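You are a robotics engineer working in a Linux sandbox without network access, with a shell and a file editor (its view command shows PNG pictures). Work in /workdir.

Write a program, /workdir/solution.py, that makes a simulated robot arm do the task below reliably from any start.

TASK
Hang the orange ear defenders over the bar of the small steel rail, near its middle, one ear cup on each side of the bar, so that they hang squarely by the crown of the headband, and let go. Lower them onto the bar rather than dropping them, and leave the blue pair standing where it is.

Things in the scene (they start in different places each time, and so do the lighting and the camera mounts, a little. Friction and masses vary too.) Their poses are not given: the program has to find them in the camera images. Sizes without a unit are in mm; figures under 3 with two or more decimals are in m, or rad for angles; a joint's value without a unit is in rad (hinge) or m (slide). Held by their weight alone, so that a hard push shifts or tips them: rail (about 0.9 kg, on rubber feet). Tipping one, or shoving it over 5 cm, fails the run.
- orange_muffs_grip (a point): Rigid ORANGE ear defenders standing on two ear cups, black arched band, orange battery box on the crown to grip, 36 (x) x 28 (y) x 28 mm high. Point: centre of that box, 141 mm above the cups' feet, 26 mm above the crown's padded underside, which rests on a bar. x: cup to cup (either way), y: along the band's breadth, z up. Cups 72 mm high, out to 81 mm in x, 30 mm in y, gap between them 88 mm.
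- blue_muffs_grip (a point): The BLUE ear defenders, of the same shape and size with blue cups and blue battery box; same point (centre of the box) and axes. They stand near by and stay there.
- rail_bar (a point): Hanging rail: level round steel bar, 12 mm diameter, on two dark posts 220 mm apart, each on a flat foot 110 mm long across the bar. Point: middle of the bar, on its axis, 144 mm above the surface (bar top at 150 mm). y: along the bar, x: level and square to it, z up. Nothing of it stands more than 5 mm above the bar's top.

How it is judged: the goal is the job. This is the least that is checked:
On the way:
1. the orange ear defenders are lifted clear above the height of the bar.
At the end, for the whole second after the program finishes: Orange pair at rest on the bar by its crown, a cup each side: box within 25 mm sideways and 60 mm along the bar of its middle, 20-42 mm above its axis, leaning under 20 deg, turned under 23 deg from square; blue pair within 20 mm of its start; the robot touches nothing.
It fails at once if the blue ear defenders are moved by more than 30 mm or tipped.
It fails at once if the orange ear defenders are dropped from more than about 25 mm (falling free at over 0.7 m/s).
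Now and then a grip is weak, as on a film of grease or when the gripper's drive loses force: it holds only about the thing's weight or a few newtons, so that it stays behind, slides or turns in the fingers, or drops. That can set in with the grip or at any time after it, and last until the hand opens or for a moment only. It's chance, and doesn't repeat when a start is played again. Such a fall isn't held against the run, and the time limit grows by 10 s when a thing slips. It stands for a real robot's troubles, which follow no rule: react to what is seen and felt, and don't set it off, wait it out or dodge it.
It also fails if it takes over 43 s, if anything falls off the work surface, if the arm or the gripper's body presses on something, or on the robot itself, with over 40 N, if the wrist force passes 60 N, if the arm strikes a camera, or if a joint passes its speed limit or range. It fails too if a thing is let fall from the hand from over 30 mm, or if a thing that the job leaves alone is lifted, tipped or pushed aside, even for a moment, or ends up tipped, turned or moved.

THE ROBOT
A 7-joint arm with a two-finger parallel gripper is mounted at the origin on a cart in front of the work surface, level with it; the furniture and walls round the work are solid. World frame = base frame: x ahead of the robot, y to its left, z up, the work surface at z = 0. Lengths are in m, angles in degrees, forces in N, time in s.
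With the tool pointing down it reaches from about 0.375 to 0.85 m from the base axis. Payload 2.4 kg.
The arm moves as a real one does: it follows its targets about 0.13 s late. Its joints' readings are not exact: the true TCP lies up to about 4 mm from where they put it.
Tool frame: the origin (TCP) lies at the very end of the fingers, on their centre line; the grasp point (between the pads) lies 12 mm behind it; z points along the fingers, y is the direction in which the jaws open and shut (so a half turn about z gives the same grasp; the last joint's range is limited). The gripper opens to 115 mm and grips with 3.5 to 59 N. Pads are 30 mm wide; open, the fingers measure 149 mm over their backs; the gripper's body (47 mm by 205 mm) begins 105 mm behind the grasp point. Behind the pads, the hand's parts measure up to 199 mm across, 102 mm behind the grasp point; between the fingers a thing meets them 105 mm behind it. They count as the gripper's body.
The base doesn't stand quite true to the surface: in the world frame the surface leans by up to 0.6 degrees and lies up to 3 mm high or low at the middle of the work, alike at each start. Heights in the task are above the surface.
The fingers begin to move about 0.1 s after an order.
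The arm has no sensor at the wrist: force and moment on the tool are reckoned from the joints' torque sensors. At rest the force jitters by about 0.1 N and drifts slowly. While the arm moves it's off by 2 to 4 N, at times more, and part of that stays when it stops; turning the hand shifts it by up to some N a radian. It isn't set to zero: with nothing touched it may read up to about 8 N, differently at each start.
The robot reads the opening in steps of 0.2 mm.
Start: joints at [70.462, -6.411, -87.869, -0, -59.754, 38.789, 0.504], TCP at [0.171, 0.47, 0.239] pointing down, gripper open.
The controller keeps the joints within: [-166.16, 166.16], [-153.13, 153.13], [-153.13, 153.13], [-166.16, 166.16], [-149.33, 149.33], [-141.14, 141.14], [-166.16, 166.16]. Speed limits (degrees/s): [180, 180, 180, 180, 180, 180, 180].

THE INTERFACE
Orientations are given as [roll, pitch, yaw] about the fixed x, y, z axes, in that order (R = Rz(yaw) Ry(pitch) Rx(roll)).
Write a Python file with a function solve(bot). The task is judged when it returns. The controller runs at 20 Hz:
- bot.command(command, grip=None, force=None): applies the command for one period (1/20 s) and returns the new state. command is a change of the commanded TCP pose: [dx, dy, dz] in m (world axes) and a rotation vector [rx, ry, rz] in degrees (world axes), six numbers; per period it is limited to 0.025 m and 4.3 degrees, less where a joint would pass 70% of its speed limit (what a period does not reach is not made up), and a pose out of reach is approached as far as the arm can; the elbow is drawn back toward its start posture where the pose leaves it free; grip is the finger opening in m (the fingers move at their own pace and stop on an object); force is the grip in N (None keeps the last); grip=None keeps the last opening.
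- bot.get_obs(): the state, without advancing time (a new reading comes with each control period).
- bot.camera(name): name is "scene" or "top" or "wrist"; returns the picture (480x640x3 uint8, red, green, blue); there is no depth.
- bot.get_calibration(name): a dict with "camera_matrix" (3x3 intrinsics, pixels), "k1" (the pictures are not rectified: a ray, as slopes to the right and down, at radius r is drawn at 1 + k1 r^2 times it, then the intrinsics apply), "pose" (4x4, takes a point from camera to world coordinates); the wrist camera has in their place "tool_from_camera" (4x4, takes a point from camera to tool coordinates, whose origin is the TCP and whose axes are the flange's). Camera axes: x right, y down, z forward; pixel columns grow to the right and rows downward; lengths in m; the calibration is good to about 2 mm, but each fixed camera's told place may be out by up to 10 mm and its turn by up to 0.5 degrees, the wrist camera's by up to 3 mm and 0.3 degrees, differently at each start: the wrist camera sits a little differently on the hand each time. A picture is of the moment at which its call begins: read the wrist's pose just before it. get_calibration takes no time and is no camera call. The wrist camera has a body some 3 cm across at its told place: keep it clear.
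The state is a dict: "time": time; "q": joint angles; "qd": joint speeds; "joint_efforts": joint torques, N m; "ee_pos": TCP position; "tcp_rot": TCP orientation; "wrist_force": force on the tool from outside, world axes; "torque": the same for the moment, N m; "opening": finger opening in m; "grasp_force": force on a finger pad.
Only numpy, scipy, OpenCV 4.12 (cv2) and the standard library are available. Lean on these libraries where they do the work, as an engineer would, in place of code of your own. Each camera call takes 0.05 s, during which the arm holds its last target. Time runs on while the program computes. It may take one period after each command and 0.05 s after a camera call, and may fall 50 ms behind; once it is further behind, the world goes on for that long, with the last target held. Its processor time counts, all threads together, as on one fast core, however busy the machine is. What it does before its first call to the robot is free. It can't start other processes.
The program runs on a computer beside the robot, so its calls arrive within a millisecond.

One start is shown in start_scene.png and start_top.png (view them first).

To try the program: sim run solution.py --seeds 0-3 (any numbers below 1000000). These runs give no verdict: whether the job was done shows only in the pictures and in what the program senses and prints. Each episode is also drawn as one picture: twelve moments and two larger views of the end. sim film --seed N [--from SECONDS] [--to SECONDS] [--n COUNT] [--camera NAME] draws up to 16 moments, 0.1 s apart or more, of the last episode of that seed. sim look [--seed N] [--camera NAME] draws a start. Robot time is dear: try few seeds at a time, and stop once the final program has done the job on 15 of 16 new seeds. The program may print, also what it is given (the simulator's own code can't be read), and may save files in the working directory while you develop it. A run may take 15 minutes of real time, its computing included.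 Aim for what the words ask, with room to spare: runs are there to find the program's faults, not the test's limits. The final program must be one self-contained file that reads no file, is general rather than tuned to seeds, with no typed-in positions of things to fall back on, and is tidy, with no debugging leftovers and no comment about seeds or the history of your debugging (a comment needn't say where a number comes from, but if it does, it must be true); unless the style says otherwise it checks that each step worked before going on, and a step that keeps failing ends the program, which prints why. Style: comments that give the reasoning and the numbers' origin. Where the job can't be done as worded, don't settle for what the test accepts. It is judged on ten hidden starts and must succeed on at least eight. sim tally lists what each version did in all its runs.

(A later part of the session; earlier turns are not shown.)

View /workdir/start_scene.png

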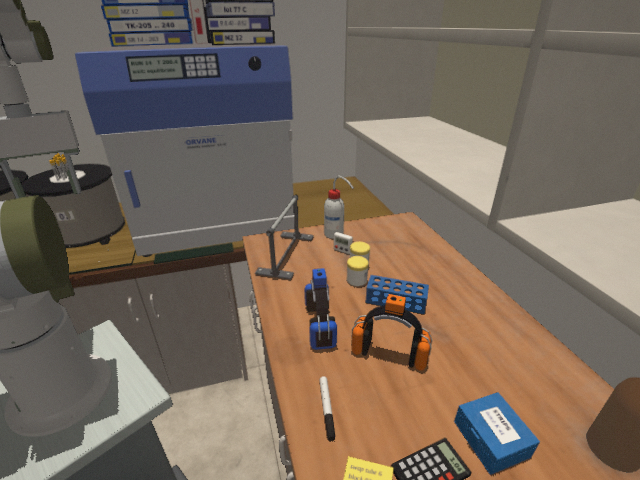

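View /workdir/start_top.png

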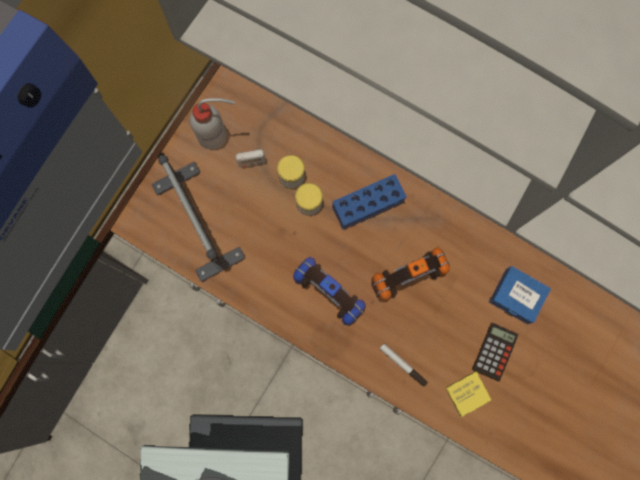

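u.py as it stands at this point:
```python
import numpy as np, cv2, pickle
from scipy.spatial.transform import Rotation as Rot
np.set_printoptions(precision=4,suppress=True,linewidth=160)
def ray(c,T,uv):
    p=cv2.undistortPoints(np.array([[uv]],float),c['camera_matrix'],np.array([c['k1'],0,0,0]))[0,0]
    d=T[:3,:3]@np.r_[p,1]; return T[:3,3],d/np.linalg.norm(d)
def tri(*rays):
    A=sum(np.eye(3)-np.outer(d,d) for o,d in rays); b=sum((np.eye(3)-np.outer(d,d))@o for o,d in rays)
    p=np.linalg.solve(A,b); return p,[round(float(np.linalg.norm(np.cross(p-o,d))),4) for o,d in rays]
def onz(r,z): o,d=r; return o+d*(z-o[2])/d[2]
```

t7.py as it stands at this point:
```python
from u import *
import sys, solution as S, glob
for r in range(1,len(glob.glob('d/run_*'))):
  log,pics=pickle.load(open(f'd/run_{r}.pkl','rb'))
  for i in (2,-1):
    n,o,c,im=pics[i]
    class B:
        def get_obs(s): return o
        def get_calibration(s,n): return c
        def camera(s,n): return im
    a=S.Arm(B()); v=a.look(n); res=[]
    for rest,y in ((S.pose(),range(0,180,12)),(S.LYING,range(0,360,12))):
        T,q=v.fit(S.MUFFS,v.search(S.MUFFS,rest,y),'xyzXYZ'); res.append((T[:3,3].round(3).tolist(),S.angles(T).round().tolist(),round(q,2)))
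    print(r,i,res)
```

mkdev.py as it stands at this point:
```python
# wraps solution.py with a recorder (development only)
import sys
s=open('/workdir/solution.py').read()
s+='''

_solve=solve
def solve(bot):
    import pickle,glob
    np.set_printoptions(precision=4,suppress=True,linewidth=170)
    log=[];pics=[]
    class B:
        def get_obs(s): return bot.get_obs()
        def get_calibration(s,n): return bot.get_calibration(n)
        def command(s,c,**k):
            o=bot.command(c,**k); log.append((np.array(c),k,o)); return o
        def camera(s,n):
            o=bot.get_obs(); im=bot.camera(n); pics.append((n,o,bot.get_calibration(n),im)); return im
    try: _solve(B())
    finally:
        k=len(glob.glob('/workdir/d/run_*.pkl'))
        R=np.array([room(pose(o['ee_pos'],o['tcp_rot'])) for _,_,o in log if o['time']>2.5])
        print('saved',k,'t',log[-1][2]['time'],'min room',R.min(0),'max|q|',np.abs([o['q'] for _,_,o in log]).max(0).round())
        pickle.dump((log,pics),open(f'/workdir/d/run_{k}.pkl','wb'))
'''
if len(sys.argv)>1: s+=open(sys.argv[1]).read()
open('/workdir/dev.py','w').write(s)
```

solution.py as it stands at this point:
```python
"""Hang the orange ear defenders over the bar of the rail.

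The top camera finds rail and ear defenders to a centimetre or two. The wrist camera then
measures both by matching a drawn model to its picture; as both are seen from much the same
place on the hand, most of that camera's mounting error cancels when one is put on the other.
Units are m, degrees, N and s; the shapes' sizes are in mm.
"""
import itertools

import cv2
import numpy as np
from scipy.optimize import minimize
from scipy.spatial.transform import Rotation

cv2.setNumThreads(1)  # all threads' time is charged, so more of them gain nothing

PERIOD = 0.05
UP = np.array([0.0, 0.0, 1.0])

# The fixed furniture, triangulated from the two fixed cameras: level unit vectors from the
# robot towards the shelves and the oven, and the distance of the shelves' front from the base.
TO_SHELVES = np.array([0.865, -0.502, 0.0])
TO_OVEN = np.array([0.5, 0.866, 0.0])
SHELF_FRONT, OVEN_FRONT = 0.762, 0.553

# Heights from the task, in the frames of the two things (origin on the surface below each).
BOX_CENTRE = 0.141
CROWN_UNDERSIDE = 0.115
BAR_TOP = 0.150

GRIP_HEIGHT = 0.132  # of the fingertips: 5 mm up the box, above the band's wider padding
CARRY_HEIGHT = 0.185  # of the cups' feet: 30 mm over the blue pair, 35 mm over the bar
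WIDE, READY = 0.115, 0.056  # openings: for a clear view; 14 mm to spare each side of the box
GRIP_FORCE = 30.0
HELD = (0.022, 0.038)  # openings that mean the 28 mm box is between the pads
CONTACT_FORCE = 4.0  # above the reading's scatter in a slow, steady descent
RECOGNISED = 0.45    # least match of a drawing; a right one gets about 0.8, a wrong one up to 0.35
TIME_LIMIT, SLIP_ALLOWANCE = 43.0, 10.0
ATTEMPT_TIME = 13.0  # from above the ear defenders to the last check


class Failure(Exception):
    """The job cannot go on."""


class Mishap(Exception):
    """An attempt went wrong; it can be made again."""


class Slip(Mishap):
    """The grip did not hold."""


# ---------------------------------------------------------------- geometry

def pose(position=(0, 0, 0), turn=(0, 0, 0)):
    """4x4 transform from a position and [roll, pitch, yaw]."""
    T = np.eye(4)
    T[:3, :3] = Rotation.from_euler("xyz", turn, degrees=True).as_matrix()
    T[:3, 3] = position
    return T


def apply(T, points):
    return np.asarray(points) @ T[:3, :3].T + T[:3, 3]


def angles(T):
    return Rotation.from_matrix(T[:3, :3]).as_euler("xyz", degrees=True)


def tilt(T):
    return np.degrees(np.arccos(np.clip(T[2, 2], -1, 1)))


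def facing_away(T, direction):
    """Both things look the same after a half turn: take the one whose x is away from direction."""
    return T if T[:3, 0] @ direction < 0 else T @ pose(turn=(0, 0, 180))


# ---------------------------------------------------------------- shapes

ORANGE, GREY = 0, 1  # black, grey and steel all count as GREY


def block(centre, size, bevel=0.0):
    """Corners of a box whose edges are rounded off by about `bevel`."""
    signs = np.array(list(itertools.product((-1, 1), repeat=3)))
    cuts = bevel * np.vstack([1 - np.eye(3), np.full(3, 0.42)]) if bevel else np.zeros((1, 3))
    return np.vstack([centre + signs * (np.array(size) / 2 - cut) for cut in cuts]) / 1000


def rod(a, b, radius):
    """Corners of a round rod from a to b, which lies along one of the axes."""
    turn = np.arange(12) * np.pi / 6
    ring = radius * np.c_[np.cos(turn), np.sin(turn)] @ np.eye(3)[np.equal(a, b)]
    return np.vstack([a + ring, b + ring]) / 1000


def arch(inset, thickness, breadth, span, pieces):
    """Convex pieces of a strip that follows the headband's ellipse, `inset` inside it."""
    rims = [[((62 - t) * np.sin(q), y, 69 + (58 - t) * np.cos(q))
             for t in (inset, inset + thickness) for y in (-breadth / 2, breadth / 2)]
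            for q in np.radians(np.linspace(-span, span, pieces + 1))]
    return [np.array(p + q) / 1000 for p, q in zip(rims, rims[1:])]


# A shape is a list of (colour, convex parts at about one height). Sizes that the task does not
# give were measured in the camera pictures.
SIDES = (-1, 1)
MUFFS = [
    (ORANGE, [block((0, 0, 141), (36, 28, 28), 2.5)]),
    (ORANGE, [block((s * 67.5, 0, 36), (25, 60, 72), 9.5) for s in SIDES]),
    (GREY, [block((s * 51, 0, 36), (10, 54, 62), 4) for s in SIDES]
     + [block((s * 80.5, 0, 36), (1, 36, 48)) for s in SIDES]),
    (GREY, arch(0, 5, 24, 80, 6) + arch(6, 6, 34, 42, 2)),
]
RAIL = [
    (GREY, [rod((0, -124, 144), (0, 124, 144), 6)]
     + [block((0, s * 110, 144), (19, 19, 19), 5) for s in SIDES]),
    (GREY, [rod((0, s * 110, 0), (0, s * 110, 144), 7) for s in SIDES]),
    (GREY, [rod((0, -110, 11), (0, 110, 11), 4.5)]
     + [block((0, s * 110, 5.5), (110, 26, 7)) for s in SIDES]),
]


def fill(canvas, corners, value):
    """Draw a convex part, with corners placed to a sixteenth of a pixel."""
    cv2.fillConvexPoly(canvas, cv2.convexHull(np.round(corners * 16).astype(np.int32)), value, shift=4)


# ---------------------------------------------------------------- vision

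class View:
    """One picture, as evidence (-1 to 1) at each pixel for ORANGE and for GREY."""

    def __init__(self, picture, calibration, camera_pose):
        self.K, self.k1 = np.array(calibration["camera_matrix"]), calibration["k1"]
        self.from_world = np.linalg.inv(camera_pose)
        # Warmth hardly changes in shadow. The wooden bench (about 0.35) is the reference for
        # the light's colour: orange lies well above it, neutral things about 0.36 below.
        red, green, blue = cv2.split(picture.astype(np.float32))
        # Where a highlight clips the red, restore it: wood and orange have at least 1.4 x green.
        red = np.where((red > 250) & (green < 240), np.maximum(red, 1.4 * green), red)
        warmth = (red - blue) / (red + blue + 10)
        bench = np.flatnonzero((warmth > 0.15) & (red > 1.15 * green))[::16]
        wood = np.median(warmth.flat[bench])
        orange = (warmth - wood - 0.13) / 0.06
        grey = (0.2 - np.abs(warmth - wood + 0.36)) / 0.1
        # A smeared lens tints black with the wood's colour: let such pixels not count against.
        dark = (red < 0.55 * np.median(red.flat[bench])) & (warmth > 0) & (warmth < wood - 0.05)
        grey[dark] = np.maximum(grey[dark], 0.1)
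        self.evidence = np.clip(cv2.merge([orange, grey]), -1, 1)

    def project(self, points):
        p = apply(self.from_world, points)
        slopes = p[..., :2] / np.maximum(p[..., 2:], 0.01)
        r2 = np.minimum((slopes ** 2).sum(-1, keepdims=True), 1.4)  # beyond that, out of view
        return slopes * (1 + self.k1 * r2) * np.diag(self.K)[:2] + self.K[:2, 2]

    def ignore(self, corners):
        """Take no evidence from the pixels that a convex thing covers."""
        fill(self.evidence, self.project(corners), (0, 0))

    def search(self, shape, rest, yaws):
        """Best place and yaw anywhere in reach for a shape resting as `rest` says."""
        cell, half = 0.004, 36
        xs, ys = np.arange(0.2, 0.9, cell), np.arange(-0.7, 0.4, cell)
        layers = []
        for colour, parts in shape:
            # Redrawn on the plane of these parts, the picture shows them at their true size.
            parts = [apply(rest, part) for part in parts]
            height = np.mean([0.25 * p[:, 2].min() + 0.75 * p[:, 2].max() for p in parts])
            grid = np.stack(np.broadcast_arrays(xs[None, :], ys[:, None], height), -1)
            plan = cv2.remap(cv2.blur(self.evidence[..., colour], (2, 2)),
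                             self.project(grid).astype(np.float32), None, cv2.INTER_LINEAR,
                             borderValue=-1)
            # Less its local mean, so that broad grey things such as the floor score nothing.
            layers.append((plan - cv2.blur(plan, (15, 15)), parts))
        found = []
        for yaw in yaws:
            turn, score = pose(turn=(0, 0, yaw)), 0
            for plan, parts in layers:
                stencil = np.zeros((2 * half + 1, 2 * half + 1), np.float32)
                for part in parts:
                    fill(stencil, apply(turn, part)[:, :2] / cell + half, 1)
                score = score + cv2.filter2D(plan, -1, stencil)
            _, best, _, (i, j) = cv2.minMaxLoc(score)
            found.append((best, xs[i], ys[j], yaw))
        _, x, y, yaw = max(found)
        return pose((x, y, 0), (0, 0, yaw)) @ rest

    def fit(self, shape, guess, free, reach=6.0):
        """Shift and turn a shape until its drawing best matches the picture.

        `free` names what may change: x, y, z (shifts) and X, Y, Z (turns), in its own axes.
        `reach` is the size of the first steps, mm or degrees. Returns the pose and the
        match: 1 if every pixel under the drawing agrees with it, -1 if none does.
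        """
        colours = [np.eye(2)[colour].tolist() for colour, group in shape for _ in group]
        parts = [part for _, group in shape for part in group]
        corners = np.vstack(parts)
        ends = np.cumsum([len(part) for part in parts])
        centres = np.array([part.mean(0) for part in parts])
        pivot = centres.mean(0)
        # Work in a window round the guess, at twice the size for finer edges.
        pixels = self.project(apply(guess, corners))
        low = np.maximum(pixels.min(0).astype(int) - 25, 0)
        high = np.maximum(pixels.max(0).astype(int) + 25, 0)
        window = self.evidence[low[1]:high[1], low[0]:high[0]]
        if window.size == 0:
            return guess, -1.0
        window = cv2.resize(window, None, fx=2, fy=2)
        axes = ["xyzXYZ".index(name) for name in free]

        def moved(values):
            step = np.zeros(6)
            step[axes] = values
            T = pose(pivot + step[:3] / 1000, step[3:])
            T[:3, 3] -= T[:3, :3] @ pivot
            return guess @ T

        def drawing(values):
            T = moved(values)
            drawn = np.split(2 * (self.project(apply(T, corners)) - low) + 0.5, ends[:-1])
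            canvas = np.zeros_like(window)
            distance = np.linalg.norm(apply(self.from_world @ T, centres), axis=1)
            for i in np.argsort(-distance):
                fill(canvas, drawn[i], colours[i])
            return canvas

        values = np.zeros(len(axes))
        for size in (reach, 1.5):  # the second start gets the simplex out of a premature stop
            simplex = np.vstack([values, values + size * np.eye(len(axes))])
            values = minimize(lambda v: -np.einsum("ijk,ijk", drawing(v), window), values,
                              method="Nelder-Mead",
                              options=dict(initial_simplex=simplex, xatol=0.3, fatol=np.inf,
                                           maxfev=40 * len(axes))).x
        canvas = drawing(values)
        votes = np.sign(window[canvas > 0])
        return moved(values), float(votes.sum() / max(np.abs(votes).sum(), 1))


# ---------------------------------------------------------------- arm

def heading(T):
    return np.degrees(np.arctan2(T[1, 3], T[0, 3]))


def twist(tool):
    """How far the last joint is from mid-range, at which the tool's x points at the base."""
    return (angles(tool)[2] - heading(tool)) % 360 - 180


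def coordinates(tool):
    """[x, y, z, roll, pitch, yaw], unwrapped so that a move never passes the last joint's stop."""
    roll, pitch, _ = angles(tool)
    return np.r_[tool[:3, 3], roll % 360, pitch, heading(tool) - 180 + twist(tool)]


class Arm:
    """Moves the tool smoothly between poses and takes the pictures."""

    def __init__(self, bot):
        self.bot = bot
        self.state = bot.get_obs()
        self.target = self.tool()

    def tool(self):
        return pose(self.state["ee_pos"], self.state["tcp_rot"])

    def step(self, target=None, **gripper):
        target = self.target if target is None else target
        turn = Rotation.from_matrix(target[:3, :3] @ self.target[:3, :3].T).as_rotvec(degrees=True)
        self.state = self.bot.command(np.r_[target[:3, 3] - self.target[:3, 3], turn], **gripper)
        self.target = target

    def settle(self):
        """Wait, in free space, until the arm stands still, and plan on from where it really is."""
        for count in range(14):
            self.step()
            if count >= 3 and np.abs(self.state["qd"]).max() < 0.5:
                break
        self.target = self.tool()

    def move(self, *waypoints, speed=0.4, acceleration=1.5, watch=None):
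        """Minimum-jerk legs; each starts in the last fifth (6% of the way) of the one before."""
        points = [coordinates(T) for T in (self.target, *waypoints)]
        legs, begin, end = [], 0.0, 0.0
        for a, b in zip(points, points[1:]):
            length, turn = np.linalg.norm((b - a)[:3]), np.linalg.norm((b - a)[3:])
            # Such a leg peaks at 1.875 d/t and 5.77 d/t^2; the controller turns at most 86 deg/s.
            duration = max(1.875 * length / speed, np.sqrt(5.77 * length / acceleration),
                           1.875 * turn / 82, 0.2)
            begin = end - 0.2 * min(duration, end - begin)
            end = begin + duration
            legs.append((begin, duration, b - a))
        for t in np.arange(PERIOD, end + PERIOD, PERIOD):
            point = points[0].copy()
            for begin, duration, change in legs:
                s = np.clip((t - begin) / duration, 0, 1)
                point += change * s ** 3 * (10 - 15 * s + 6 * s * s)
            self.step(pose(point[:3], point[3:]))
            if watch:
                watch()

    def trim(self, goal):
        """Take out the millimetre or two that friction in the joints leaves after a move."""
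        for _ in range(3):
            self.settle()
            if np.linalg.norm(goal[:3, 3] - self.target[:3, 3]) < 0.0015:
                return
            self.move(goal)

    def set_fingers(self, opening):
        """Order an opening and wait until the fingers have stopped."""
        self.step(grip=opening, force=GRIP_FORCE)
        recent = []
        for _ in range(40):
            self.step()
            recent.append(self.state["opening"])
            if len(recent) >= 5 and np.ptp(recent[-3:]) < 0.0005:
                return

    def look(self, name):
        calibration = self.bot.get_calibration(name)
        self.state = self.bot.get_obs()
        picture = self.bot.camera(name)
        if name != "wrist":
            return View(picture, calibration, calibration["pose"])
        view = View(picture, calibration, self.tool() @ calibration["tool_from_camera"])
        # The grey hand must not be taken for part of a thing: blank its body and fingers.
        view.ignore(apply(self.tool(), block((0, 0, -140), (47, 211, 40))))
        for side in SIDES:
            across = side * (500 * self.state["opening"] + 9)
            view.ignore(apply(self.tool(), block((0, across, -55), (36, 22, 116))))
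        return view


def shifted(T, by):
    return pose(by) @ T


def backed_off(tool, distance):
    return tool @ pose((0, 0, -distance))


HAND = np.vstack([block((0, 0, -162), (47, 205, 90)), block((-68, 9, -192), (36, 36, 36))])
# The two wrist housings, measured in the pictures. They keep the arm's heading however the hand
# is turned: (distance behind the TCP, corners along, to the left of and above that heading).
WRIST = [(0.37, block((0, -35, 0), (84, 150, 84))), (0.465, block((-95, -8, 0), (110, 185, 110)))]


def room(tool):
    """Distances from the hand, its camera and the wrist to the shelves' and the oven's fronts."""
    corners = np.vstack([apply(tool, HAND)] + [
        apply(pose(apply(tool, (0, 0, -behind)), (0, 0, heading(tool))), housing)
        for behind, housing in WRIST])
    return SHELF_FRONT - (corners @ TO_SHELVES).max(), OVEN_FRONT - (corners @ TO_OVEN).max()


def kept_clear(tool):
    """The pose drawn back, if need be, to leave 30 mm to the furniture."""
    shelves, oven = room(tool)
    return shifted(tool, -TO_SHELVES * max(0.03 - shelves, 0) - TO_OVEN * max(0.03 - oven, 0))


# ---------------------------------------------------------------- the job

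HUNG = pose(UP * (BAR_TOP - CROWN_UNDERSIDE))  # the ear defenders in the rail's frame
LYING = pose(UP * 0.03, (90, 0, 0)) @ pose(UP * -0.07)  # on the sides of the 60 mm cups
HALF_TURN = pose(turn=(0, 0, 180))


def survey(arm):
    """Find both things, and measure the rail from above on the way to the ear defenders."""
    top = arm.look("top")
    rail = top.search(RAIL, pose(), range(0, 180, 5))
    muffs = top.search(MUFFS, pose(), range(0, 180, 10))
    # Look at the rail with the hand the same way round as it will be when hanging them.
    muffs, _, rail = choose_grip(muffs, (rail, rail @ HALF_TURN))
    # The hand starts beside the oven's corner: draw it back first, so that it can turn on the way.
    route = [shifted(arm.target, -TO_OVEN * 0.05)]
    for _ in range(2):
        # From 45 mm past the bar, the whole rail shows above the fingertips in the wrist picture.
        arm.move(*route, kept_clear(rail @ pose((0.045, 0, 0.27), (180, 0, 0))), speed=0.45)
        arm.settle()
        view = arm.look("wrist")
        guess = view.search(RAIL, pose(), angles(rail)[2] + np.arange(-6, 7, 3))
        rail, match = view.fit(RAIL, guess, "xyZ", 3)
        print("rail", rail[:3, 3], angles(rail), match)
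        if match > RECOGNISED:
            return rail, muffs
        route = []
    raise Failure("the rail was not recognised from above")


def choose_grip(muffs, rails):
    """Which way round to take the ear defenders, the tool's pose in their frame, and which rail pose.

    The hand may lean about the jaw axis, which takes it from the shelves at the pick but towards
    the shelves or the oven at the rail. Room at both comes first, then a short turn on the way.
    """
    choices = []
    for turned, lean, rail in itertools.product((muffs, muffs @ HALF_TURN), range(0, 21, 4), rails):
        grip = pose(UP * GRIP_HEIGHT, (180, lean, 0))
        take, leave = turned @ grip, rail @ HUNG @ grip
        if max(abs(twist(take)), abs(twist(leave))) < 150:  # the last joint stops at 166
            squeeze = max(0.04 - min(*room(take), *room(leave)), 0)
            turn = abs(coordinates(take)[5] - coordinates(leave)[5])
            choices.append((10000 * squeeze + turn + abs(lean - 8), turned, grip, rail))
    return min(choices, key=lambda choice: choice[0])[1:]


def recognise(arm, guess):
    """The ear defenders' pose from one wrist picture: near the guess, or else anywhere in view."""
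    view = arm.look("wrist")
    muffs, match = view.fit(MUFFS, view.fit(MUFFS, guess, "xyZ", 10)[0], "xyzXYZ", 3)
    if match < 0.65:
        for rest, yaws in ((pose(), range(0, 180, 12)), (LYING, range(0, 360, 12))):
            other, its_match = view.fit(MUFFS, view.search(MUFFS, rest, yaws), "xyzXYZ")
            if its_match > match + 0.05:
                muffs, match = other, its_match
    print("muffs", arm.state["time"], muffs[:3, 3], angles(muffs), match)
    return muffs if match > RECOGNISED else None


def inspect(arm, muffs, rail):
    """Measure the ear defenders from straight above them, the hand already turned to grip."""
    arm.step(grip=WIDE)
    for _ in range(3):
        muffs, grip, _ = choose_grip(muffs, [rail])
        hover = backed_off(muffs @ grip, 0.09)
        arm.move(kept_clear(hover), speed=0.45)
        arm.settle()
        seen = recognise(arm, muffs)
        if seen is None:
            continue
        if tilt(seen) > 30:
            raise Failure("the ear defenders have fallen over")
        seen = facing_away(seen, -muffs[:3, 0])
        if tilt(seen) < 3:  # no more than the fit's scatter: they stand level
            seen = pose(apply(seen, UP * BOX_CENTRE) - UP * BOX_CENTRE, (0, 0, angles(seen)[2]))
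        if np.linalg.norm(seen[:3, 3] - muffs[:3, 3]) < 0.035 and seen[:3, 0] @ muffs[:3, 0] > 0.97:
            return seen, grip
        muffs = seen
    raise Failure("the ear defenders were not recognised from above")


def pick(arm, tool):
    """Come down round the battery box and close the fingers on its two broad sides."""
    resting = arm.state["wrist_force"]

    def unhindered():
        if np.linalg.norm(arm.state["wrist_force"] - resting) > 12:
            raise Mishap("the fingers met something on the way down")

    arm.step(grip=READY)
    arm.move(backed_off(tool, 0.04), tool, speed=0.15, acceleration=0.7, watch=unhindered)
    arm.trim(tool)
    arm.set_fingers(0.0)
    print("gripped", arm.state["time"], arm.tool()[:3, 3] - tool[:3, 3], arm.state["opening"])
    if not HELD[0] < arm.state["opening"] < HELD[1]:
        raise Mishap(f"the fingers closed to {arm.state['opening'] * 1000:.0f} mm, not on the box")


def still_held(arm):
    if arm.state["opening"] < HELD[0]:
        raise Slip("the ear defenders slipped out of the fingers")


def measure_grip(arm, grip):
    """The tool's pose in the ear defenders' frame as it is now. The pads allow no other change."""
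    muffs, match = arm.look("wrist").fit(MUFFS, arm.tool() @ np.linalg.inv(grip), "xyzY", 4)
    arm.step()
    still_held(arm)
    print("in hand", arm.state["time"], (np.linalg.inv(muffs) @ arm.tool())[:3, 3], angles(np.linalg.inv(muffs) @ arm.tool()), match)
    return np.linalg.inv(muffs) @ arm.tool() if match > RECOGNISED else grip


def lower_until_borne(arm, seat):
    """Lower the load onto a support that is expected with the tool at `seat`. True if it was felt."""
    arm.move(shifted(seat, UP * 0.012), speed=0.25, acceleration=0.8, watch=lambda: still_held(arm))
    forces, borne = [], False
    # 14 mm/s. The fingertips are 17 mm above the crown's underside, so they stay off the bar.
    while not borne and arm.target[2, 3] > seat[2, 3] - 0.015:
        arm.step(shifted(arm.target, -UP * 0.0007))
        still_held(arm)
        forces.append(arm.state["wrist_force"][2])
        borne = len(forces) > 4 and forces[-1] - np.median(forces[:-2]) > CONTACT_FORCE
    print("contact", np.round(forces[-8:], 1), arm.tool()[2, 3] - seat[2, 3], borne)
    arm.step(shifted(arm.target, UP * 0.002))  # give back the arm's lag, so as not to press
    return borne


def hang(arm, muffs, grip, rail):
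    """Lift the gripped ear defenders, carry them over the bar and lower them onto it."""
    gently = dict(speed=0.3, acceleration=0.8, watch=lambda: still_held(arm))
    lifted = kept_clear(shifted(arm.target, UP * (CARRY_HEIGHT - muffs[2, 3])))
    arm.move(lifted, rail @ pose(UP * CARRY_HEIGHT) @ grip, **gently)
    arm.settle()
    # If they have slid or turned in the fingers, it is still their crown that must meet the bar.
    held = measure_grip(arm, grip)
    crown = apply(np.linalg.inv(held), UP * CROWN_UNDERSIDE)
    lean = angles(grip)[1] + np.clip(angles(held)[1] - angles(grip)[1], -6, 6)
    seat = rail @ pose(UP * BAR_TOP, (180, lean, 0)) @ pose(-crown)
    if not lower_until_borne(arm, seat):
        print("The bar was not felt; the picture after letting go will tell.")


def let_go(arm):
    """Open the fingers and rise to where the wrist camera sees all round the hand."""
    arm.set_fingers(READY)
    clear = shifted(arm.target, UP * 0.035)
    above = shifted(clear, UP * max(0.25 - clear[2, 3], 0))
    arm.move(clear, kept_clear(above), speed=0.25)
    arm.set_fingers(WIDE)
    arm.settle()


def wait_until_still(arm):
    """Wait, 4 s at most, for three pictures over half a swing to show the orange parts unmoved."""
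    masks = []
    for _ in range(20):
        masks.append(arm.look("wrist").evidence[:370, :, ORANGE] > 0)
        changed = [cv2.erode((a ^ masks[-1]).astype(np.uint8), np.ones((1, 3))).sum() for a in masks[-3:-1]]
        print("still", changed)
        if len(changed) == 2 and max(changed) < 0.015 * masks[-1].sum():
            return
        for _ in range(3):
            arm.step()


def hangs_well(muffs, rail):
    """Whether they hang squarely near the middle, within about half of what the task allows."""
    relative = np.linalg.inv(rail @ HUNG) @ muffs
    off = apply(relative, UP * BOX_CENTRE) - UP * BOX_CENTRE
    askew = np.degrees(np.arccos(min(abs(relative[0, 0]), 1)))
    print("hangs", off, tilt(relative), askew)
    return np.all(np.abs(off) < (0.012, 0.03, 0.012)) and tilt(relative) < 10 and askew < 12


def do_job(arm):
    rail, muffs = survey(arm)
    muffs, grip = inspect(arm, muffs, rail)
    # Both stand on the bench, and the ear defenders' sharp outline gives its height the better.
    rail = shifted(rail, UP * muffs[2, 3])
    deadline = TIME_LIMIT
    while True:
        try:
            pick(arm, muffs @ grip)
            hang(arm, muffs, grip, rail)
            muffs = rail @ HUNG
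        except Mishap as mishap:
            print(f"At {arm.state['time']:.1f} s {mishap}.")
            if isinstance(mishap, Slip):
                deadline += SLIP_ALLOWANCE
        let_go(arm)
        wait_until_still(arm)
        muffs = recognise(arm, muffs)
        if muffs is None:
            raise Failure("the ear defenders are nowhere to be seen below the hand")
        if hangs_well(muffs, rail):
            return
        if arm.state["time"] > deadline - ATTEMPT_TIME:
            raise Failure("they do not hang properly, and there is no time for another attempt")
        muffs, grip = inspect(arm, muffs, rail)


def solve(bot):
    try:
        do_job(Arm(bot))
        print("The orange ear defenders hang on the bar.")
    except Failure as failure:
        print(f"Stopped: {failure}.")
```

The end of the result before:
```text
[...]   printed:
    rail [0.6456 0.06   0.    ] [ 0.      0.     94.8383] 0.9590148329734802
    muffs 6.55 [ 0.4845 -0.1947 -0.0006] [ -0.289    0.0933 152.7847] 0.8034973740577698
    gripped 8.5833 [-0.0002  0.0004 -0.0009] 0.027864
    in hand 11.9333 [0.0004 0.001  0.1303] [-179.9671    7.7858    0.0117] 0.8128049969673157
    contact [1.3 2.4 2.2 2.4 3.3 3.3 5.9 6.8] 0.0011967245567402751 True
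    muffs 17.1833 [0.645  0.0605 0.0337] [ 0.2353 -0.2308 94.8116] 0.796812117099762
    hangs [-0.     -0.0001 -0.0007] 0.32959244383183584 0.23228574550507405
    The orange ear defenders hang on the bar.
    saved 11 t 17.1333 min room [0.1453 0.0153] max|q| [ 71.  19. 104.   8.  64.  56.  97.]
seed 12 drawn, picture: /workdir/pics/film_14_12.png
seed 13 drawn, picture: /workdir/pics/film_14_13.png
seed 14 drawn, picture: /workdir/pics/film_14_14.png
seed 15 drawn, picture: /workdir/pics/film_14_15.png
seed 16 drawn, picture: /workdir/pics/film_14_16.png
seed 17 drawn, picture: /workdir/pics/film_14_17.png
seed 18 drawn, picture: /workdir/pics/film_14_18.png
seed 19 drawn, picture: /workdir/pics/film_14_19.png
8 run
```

```bash
cd /workdir; python3 -c "
from u import *
log,pics=pickle.load(open('d/run_8.pkl','rb'))
for c,k,o in log:
  if 8.7<o['time']<10.2: print(round(o['time'],2),o['ee_pos'],o['wrist_force'].round(1),round(o['opening'],4),round(o['grasp_force'],1),k)
log,pics=pickle.load(open('d/run_10.pkl','rb'))
print(np.abs([o['qd'] for _,_,o in log]).max(0))
"
python3 - <<'E'
s=open('solution.py').read()
def rep(a,b):
    global s
    assert a in s,a
    s=s.replace(a,b)
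rep('''        canvas = drawing(values)
        votes = np.sign(window[canvas > 0])
''','''        colour = shape[0][0]
        votes = np.sign(window[..., colour][drawing(values)[..., colour] > 0])
''')
rep('''match: 1 if every pixel under the drawing agrees with it, -1 if none does.''','''match of the shape's first colour: 1 if every pixel drawn in it agrees, -1 if none does.''')
rep('''        dark = (red < 0.55 * np.median(red.flat[bench])) & (warmth > 0) & (warmth < wood - 0.05)
''','''        dark = (red < 0.4 * np.median(red.flat[bench])) & (warmth > 0)
''')
rep("let such pixels not count against.","let very dark pixels not count against.")
rep('''            length, turn = np.linalg.norm((b - a)[:3]), np.linalg.norm((b - a)[3:])
            # Such a leg peaks at 1.875 d/t and 5.77 d/t^2; the controller turns at most 86 deg/s.
            duration = max(1.875 * length / speed, np.sqrt(5.77 * length / acceleration),
                           1.875 * turn / 82, 0.2)
''','''            length, turn = np.linalg.norm((b - a)[:3]), np.linalg.norm((b - a)[3:])
            last_joint = abs(b[5] - a[5] - np.degrees(np.arctan2(b[1], b[0]) - np.arctan2(a[1], a[0])))
            # Such a leg peaks at 1.875 d/t and 5.77 d/t^2. The controller would cut short a turn
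            # of the tool above 86 deg/s, or of a joint above 126 deg/s.
            duration = max(1.875 * max(length / speed, turn / 82, last_joint / 100),
                           np.sqrt(5.77 * length / acceleration), 0.2)
''')
open('solution.py','w').write(s)
E
python3 t7.py
```

View /workdir/pics/film_14_13.png

```text
8.72 [ 0.531  -0.3973  0.1324] [3.  8.8 2.3] 0.0483 0.0 {}
8.77 [ 0.5311 -0.3973  0.1325] [2.9 8.6 2.1] 0.0426 0.0 {}
8.82 [ 0.5315 -0.3975  0.1328] [2.9 8.8 2.2] 0.0365 0.0 {}
8.87 [ 0.5317 -0.3976  0.1328] [2.3 9.6 2.6] 0.0303 0.3 {}
8.92 [ 0.5319 -0.3976  0.1328] [2.7 9.3 1.6] 0.0279 30.0 {}
8.97 [ 0.5319 -0.3976  0.1328] [3.1 9.5 2.2] 0.0279 30.0 {}
9.02 [ 0.5319 -0.3976  0.1328] [3.7 9.5 2. ] 0.0279 30.0 {}
9.07 [ 0.5319 -0.3976  0.1328] [3.3 9.4 2. ] 0.0279 30.0 {}
9.12 [ 0.5317 -0.3976  0.1327] [2.8 9.9 2.7] 0.028 11.6 {}
9.17 [ 0.5317 -0.3976  0.1327] [3.2 9.8 1.6] 0.028 8.5 {}
9.22 [ 0.5317 -0.3976  0.1327] [3.5 9.2 2. ] 0.028 8.2 {}
9.27 [ 0.531  -0.3973  0.1327] [4.  8.5 1.3] 0.028 8.2 {}
9.32 [ 0.5291 -0.3964  0.1335] [ 4.6  8.2 -1.2] 0.028 8.2 {}
9.37 [ 0.5266 -0.3957  0.1375] [ 3.5  9.8 -3.7] 0.028 8.2 {}
9.42 [ 0.5261 -0.396   0.1457] [ 2.1  9.3 -1.8] 0.028 8.2 {}
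9.47 [ 0.5264 -0.3967  0.157 ] [ 3.   8.9 -1.7] 0.0277 8.1 {}
9.52 [ 0.5271 -0.3972  0.17  ] [3.7 8.3 0.3] 0.0181 0.0 {}
9.57 [ 0.5275 -0.3973  0.1841] [ 2.8 10.   0.6] 0.007 0.0 {'grip': 0.056, 'force': 30.0}
9.62 [ 0.5287 -0.3981  0.1977] [ 3.2 10.5  3.8] 0.0024 0.0 {}
9.67 [ 0.531  -0.3994  0.2064] [3.4 9.1 5.4] 0.0052 0.0 {}
9.72 [ 0.5306 -0.3988  0.2077] [4.5 8.7 4. ] 0.01 0.0 {}
9.77 [ 0.5278 -0.3966  0.2044] [3.  9.4 2.3] 0.0159 0.0 {}
9.82 [ 0.5258 -0.3952  0.2026] [2.8 8.9 0.2] 0.0219 0.0 {}
9.87 [ 0.5269 -0.3959  0.2046] [ 3.2 10.1  1.9] 0.028 0.0 {}
9.92 [ 0.5281 -0.3965  0.2063] [4.8 8.5 3.4] 0.0343 0.0 {}
9.97 [ 0.5269 -0.3958  0.2047] [2.5 9.2 2.3] 0.0405 0.0 {}
10.02 [ 0.5261 -0.3954  0.2031] [3.  9.  0.5] 0.0467 0.0 {}
10.07 [ 0.5266 -0.3957  0.204 ] [ 2.5 10.3  1. ] 0.0523 0.0 {}
10.12 [ 0.5275 -0.3962  0.2053] [3.1 9.  3.1] 0.0548 0.0 {}
10.17 [ 0.527  -0.3959  0.2046] [2.  9.9 1.8] 0.0556 0.0 {}
[ 52.3489  30.5052  29.6101  12.5458  13.5405  23.9584 121.6996]
1 2 [([0.509, -0.209, -0.001], [0.0, 0.0, -6.0], 0.69), ([0.513, -0.179, 0.026], [75.0, 1.0, -9.0], -0.16)]
1 -1 [([0.671, 0.026, 0.035], [0.0, 0.0, 127.0], 0.69), ([0.717, -0.039, 0.036], [91.0, 13.0, 138.0], 0.08)]
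2 2 [([0.52, -0.452, -0.0], [-0.0, -0.0, 107.0], 0.7), ([0.492, -0.465, 0.028], [78.0, 4.0, 111.0], 0.13)]
2 -1 [([0.623, 0.02, 0.034], [0.0, 0.0, 116.0], 0.73), ([0.583, 0.096, 0.05], [98.0, -9.0, -37.0], -0.38)]
3 2 [([0.534, -0.443, -0.001], [1.0, -0.0, 109.0], 0.67), ([0.504, -0.456, 0.028], [80.0, 1.0, 111.0], -0.07)]
3 -1 [([0.676, 0.013, 0.035], [0.0, 0.0, 111.0], 0.69), ([0.648, 0.002, 0.076], [85.0, 6.0, 110.0], 0.17)]
4 2 [([0.533, -0.404, 0.0], [-0.0, -0.0, 102.0], 0.71), ([0.501, -0.414, 0.027], [79.0, 3.0, 104.0], -0.04)]
4 -1 [([0.635, 0.061, 0.037], [0.0, -0.0, 100.0], 0.71), ([0.663, -0.023, 0.012], [97.0, 14.0, 142.0], -0.43)]
5 2 [([0.506, -0.236, -0.0], [-0.0, -1.0, 130.0], 0.7), ([0.531, -0.216, 0.023], [77.0, 2.0, -52.0], -0.16)]
5 -1 [([0.664, 0.055, 0.037], [0.0, -0.0, 94.0], 0.68), ([0.655, 0.132, 0.07], [106.0, 18.0, -68.0], 0.11)]
6 2 [([0.509, -0.209, -0.001], [0.0, 0.0, -6.0], 0.7), ([0.511, -0.177, 0.018], [76.0, 1.0, -4.0], -0.2)]
6 -1 [([0.668, 0.031, 0.035], [-0.0, -1.0, 127.0], 0.68), ([0.719, -0.027, 0.028], [95.0, 10.0, 166.0], -0.51)]
7 2 [([0.477, -0.222, 0.001], [0.0, -0.0, 161.0], 0.71), ([0.488, -0.19, 0.031], [83.0, 1.0, -19.0], -0.11)]
7 -1 [([0.668, 0.016, 0.037], [0.0, -0.0, 107.0], 0.69), ([0.702, -0.057, 0.041], [97.0, 12.0, 151.0], -0.59)]
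8 2 [([0.53, -0.396, 0.0], [0.0, -0.0, 88.0], 0.72), ([0.561, -0.4, 0.027], [75.0, -4.0, -95.0], -0.06)]
8 -1 [([0.668, 0.055, 0.036], [0.0, 0.0, 103.0], 0.72), ([0.684, -0.11, -0.005], [100.0, 9.0, 114.0], -0.45)]
9 2 [([0.533, -0.208, 0.001], [-0.0, -0.0, 157.0], 0.71), ([0.521, -0.24, 0.027], [80.0, -2.0, 159.0], -0.12)]
9 -1 [([0.642, 0.051, 0.037], [0.0, -0.0, 96.0], 0.7), ([0.621, 0.123, 0.077], [118.0, 8.0, -64.0], -0.08)]
10 2 [([0.469, -0.408, 0.001], [0.0, 0.0, 11.0], 0.69), ([0.463, -0.377, 0.022], [78.0, 2.0, 10.0], -0.17)]
10 -1 [([0.652, 0.035, 0.035], [0.0, 0.0, 106.0], 0.68), ([0.691, -0.114, -0.023], [90.0, 4.0, 121.0], -0.54)]
11 2 [([0.484, -0.195, -0.001], [-0.0, 0.0, 153.0], 0.71), ([0.47, -0.224, 0.028], [80.0, -2.0, 155.0], -0.08)]
11 -1 [([0.645, 0.061, 0.034], [0.0, -0.0, 95.0], 0.7), ([0.661, -0.016, 0.03], [94.0, 12.0, 137.0], -0.55)]
```

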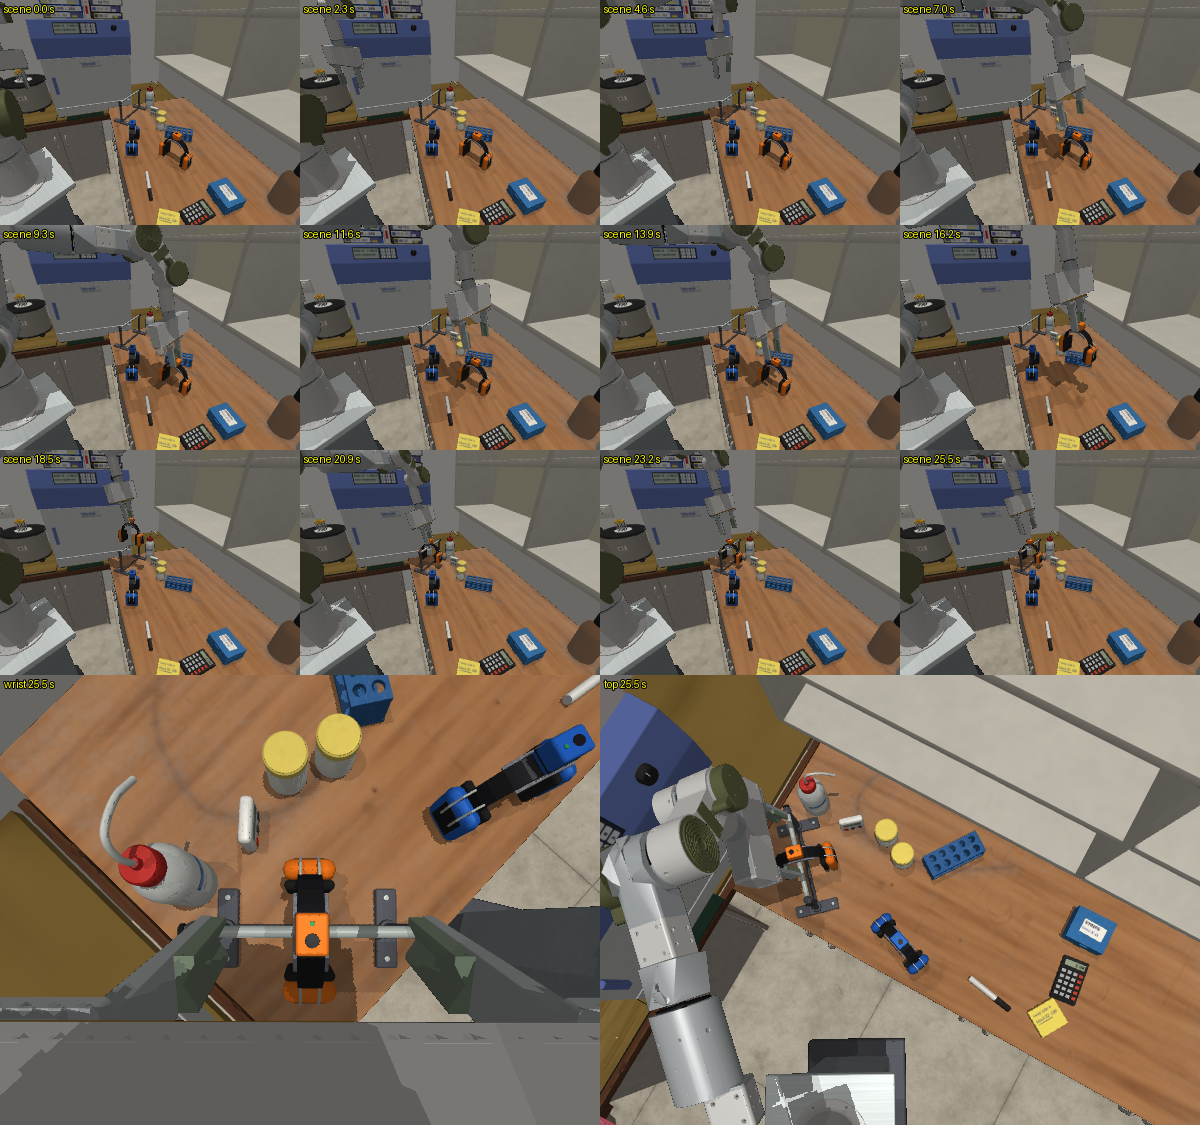

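```bash
cd /workdir; python3 - <<'E'
s=open('solution.py').read()
def rep(a,b):
    global s
    assert a in s,a
    s=s.replace(a,b)
rep("RECOGNISED = 0.45    # least match of a drawing; a right one gets about 0.8, a wrong one up to 0.35","RECOGNISED = 0.4     # least match of a drawing; right ones got 0.67 or more, wrong ones under 0.2")
rep("if match < 0.65:","if match < 0.6:")
rep("GRIP_FORCE = 30.0\n","GRIP_FORCE, FULL_FORCE = 30.0, 59.0  # they weigh about 2 N\n")
rep('''class Slip(Mishap):
    """The grip did not hold."""
''','''class Slip(Mishap):
    """The ear defenders have left the fingers."""


class WeakGrip(Mishap):
    """The ear defenders are still in the fingers, but not safely."""
''')
rep('''    def step(self, target=None, **gripper):
''','''    def step(self, target=None):
''')
rep('''turn], **gripper)''','''turn],
                                      grip=self.opening, force=self.force)''')
rep('''        self.target = self.tool()

    def tool''','''        self.target = self.tool()
        self.opening, self.force = WIDE, GRIP_FORCE  # the gripper's orders, sent with every step

    def tool''')
rep('''        self.step(grip=opening, force=GRIP_FORCE)
        recent = []''','''        self.opening, self.force = opening, GRIP_FORCE
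        recent = []''')
rep("if len(recent) >= 5 and","if len(recent) >= 6 and")
rep("    arm.step(grip=WIDE)\n","    arm.opening = WIDE\n")
rep("    arm.step(grip=READY)\n","    arm.opening = READY\n")
a=s.index('def still_held'); b=s.index('def let_go')
s=s[:a]+'''def watch_grip(arm, can_put_back=False):
    """React to what the fingers feel: to empty pads, or to a drive that has lost its force."""
    if arm.state["opening"] < HELD[0]:
        raise Slip("the ear defenders slipped out of the fingers")
    if arm.state["grasp_force"] < 0.6 * GRIP_FORCE:
        arm.force = FULL_FORCE
        if can_put_back:
            raise WeakGrip("the grip lost its force")


def measure_grip(arm, expected):
    """The tool's pose in the ear defenders' frame as it is now. The pads keep them in one plane."""
    muffs, match = arm.look("wrist").fit(MUFFS, arm.tool() @ np.linalg.inv(expected), "xyzY", 4)
    held = np.linalg.inv(muffs) @ arm.tool()
    print("in hand", arm.state["time"], held[:3, 3], angles(held), match)
    arm.step()
    watch_grip(arm)
    return held if match > RECOGNISED else expected


def lower_until_borne(arm, seat, margin):
    """Lower the load onto a support expected with the tool at `seat`, the last `margin` slowly."""
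    if arm.target[2, 3] > seat[2, 3] + margin:
        arm.move(shifted(seat, UP * margin), speed=0.25, acceleration=0.8, watch=lambda: watch_grip(arm))
    forces, borne = [], False
    # At 14 mm/s, and to 12 mm too low at most: a weak grip may give way before the contact is felt.
    while not borne and arm.target[2, 3] > seat[2, 3] - 0.012:
        arm.step(shifted(arm.target, -UP * 0.0007))
        watch_grip(arm)
        forces.append(arm.state["wrist_force"][2])
        borne = len(forces) > 4 and forces[-1] - np.median(forces[:-2]) > CONTACT_FORCE
    print("contact", np.round(forces[-8:], 1), arm.tool()[2, 3] - seat[2, 3], borne)
    arm.step(shifted(arm.target, UP * 0.002))  # give back the arm's lag, so as not to press


def carry(arm, muffs, grip, rail):
    """Lift the ear defenders and take them over the bar, unless the grip proves weak at the outset."""
    start = arm.target

    def watch():
        # While they are still above the place they came from, that is the safest place for them.
        watch_grip(arm, can_put_back=np.linalg.norm((arm.target - start)[:2, 3]) < 0.04)

    gently = dict(speed=0.3, acceleration=0.8, watch=watch)
    try:
        before = measure_grip(arm, grip)
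        watch()
        arm.move(kept_clear(shifted(start, UP * (CARRY_HEIGHT - muffs[2, 3]))), **gently)
        change = np.linalg.inv(before) @ measure_grip(arm, before)
        if np.linalg.norm(change[:3, 3]) > 0.004 or tilt(change) > 4:  # the fit scatters by 1 mm
            raise WeakGrip("the ear defenders slid in the fingers")
        arm.move(rail @ pose(UP * CARRY_HEIGHT) @ grip, **gently)
    except WeakGrip:
        if arm.target[2, 3] > start[2, 3] + 0.001:
            lower_until_borne(arm, start, 0.025)  # they can have slid by the 23 mm the pads cover
        raise
    arm.settle()


def hang(arm, grip, rail):
    """Lower the crown onto the bar, allowing for any slide or turn in the fingers."""
    held = measure_grip(arm, grip)
    crown = apply(np.linalg.inv(held), UP * CROWN_UNDERSIDE)
    # More than 6 degrees of extra lean could use up the room to the furniture.
    lean = angles(grip)[1] + np.clip(angles(held)[1] - angles(grip)[1], -6, 6)
    lower_until_borne(arm, rail @ pose(UP * BAR_TOP, (180, lean, 0)) @ pose(-crown), 0.014)


'''+s[b:]
rep('''            hang(arm, muffs, grip, rail)
''','''            carry(arm, muffs, grip, rail)
            hang(arm, grip, rail)
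''')
rep('''        print("still", changed)\n''','')
open('solution.py','w').write(s)
E
cat > inj.py <<'E'

# fault injection (development only): the fingers part for a moment at a chosen point of the carry
_solve2=solve
def solve(bot):
    import glob,os
    plan=eval(open('/workdir/inj.txt').read())
    key=round(bot.get_calibration('top')['camera_matrix'][0][0]*1000)%len(plan)
    frac=plan[key]; print('inject at',frac)
    st=dict(p0=None,n=0)
    class B:
        get_obs=staticmethod(bot.get_obs); get_calibration=staticmethod(bot.get_calibration); camera=staticmethod(bot.camera)
        def command(s,c,grip=None,force=None):
            o=bot.get_obs(); p=o['ee_pos']
            if st['p0'] is None and o['grasp_force']>20: st['p0']=p
            if st['p0'] is not None and st['n']<2 and p[2]>0.3 and (st['n'] or (p[1]-st['p0'][1])/(0.04-st['p0'][1])>frac):
                st['n']+=1; grip=0.04; print('parting',o['time'],p)
            return bot.command(c,grip=grip,force=force)
    _solve2(B())
E
echo "[-1,0.15,0.45,0.8]" > inj.txt; python3 mkdev.py inj.py; sim run dev.py --seeds 5,6,7,9
```

```text
seed 5: ran (19.61 s, 1.36 s of it while the program computed)
  peaks (forces smoothed over 0.04 s; joint_speed as a share of its limit): {'wrist_N': 5.82, 'joint_speed': 0.43}
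  printed:
    inject at 0.8
    rail [0.6682 0.0546 0.    ] [  0.       0.     -76.0085] 0.9520752429962158
    muffs 5.95 [ 0.4645 -0.22   -0.0016] [ -0.3332   0.3719 -86.5729] 0.7055649161338806
    gripped 7.9417 [-0.0004 -0.0005 -0.0005] 0.027864
    in hand 7.9417 [ 0.0003 -0.0006  0.1287] [180.       7.7499   0.    ] 0.6787654757499695
    in hand 9.2417 [ 0.     -0.0005  0.1297] [180.       7.4998   0.    ] 0.688931405544281
    parting 10.8917 [ 0.6176 -0.0116  0.3138]
    parting 10.9417 [ 0.6248 -0.0017  0.3135]
    At 11.3 s the ear defenders slipped out of the fingers.
    muffs 17.5917 [0.6522 0.0551 0.0348] [  0.3436  -5.2686 105.5388] 0.6272111535072327
    hangs [ 0.0086 -0.0142  0.0007] 5.279779073936907 5.490512702799131
    The orange ear defenders hang on the bar.
    saved 15 t 17.5417 min room [0.0784 0.0865] max|q| [ 71.  24.  96.   8.  65.  65. 125.]
seed 6: ran (15.94 s, 1.39 s of it while the program computed)
  peaks (forces smoothed over 0.04 s; joint_speed as a share of its limit): {'wrist_N': 5.96, 'joint_speed': 0.36}
  printed:
    inject at 0.8
    rail [0.6505 0.0286 0.    ] [  0.       0.     107.8195] 0.9009000658988953
    muffs 6.0083 [ 0.5368 -0.2021  0.001 ] [ -0.0845  -0.2104 127.9   ] 0.7067415118217468
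    gripped 8.0333 [-0.0001  0.0004 -0.0004] 0.027864
    in hand 8.0333 [ 0.0005 -0.001   0.1296] [180.       8.0457   0.    ] 0.674575686454773
    in hand 9.3917 [ 0.0005 -0.001   0.1298] [180.       8.1667   0.    ] 0.6825490593910217
    parting 10.8 [ 0.631  -0.0079  0.3155]
    parting 10.85 [0.6352 0.0009 0.3153]
    At 11.2 s the ear defenders slipped out of the fingers.
    muffs 13.9 [0.6508 0.0265 0.0347] [  0.134    3.1439 106.7247] 0.6660932898521423
    hangs [ 0.0056 -0.0001 -0.0016] 3.1467570609454683 3.3288770178184666
    The orange ear defenders hang on the bar.
    saved 12 t 13.85 min room [0.1285 0.0427] max|q| [71. 18. 96.  8. 65. 58. 79.]
seed 7: ran (21.44 s, 1.29 s of it while the program computed)
  peaks (forces smoothed over 0.04 s; joint_speed as a share of its limit): {'wrist_N': 7.03, 'joint_speed': 0.7}
  printed:
    inject at 0.8
    rail [0.6568 0.0561 0.    ] [  0.       0.     -78.0854] 0.963478147983551
    muffs 6.3417 [ 0.5234 -0.4297 -0.0007] [  -0.1959   -0.4785 -172.8687] 0.7074692249298096
    gripped 9.475 [ 0.0006 -0.0005  0.0023] 0.027864
    in hand 9.475 [-0.0007  0.0007  0.1312] [180.      20.8577   0.    ] 0.6586750149726868
    in hand 10.775 [-0.0005  0.0006  0.1333] [180.      20.5587   0.    ] 0.6747815012931824
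    parting 13.125 [ 0.6251 -0.049   0.3166]
    parting 13.175 [ 0.6281 -0.0374  0.3165]
    At 13.5 s the ear defenders slipped out of the fingers.
    muffs 16.625 [0.7009 0.0936 0.0355] [ 94.3088  -1.2294 -33.6199] 0.893467128276825
    hangs [ 0.0711 -0.0493 -0.1504] 94.30784854290381 44.47896441286713
    muffs 19.9083 [0.7063 0.0971 0.0427] [ 99.1705  -2.2142 -35.8524] 0.6075567007064819
    Stopped: the ear defenders have fallen over.
    saved 14 t 19.9083 min room [0.0423 0.094 ] max|q| [ 71.  23. 130.  62.  65.  72. 166.]
seed 9: ran (16.55 s, 1.45 s of it while the program computed)
  peaks (forces smoothed over 0.04 s; joint_speed as a share of its limit): {'wrist_N': 5.81, 'joint_speed': 0.6}
  printed:
    inject at 0.8
    rail [0.67   0.0232 0.    ] [  0.      0.    123.815] 0.9395318031311035
    muffs 6.2333 [ 0.5173 -0.183   0.0001] [  -0.309     0.258  -161.4176] 0.6976142525672913
    gripped 8.225 [-0.0001  0.0006 -0.0005] 0.027864
    in hand 8.225 [-0.     -0.0011  0.1293] [180.       8.2092   0.    ] 0.6677334904670715
    in hand 9.5833 [-0.     -0.0011  0.1293] [180.       8.2092   0.    ] 0.670681357383728
    parting 11.1833 [0.6495 0.0007 0.3133]
    parting 11.2333 [0.654  0.0068 0.313 ]
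    At 11.6 s the ear defenders slipped out of the fingers.
    muffs 14.4833 [0.6716 0.0209 0.034 ] [  0.1278   3.9939 121.6464] 0.6229802370071411
    hangs [ 0.007  -0.0008 -0.0015] 3.995916554950768 4.543829976845596
    The orange ear defenders hang on the bar.
    saved 13 t 14.4333 min room [0.1274 0.0406] max|q| [71. 19. 98.  7. 65. 57. 62.]
seed 5 drawn, picture: /workdir/pics/film_18_5.png
seed 6 drawn, picture: /workdir/pics/film_18_6.png
seed 7 drawn, picture: /workdir/pics/film_18_7.png
seed 9 drawn, picture: /workdir/pics/film_18_9.png
4 run
```

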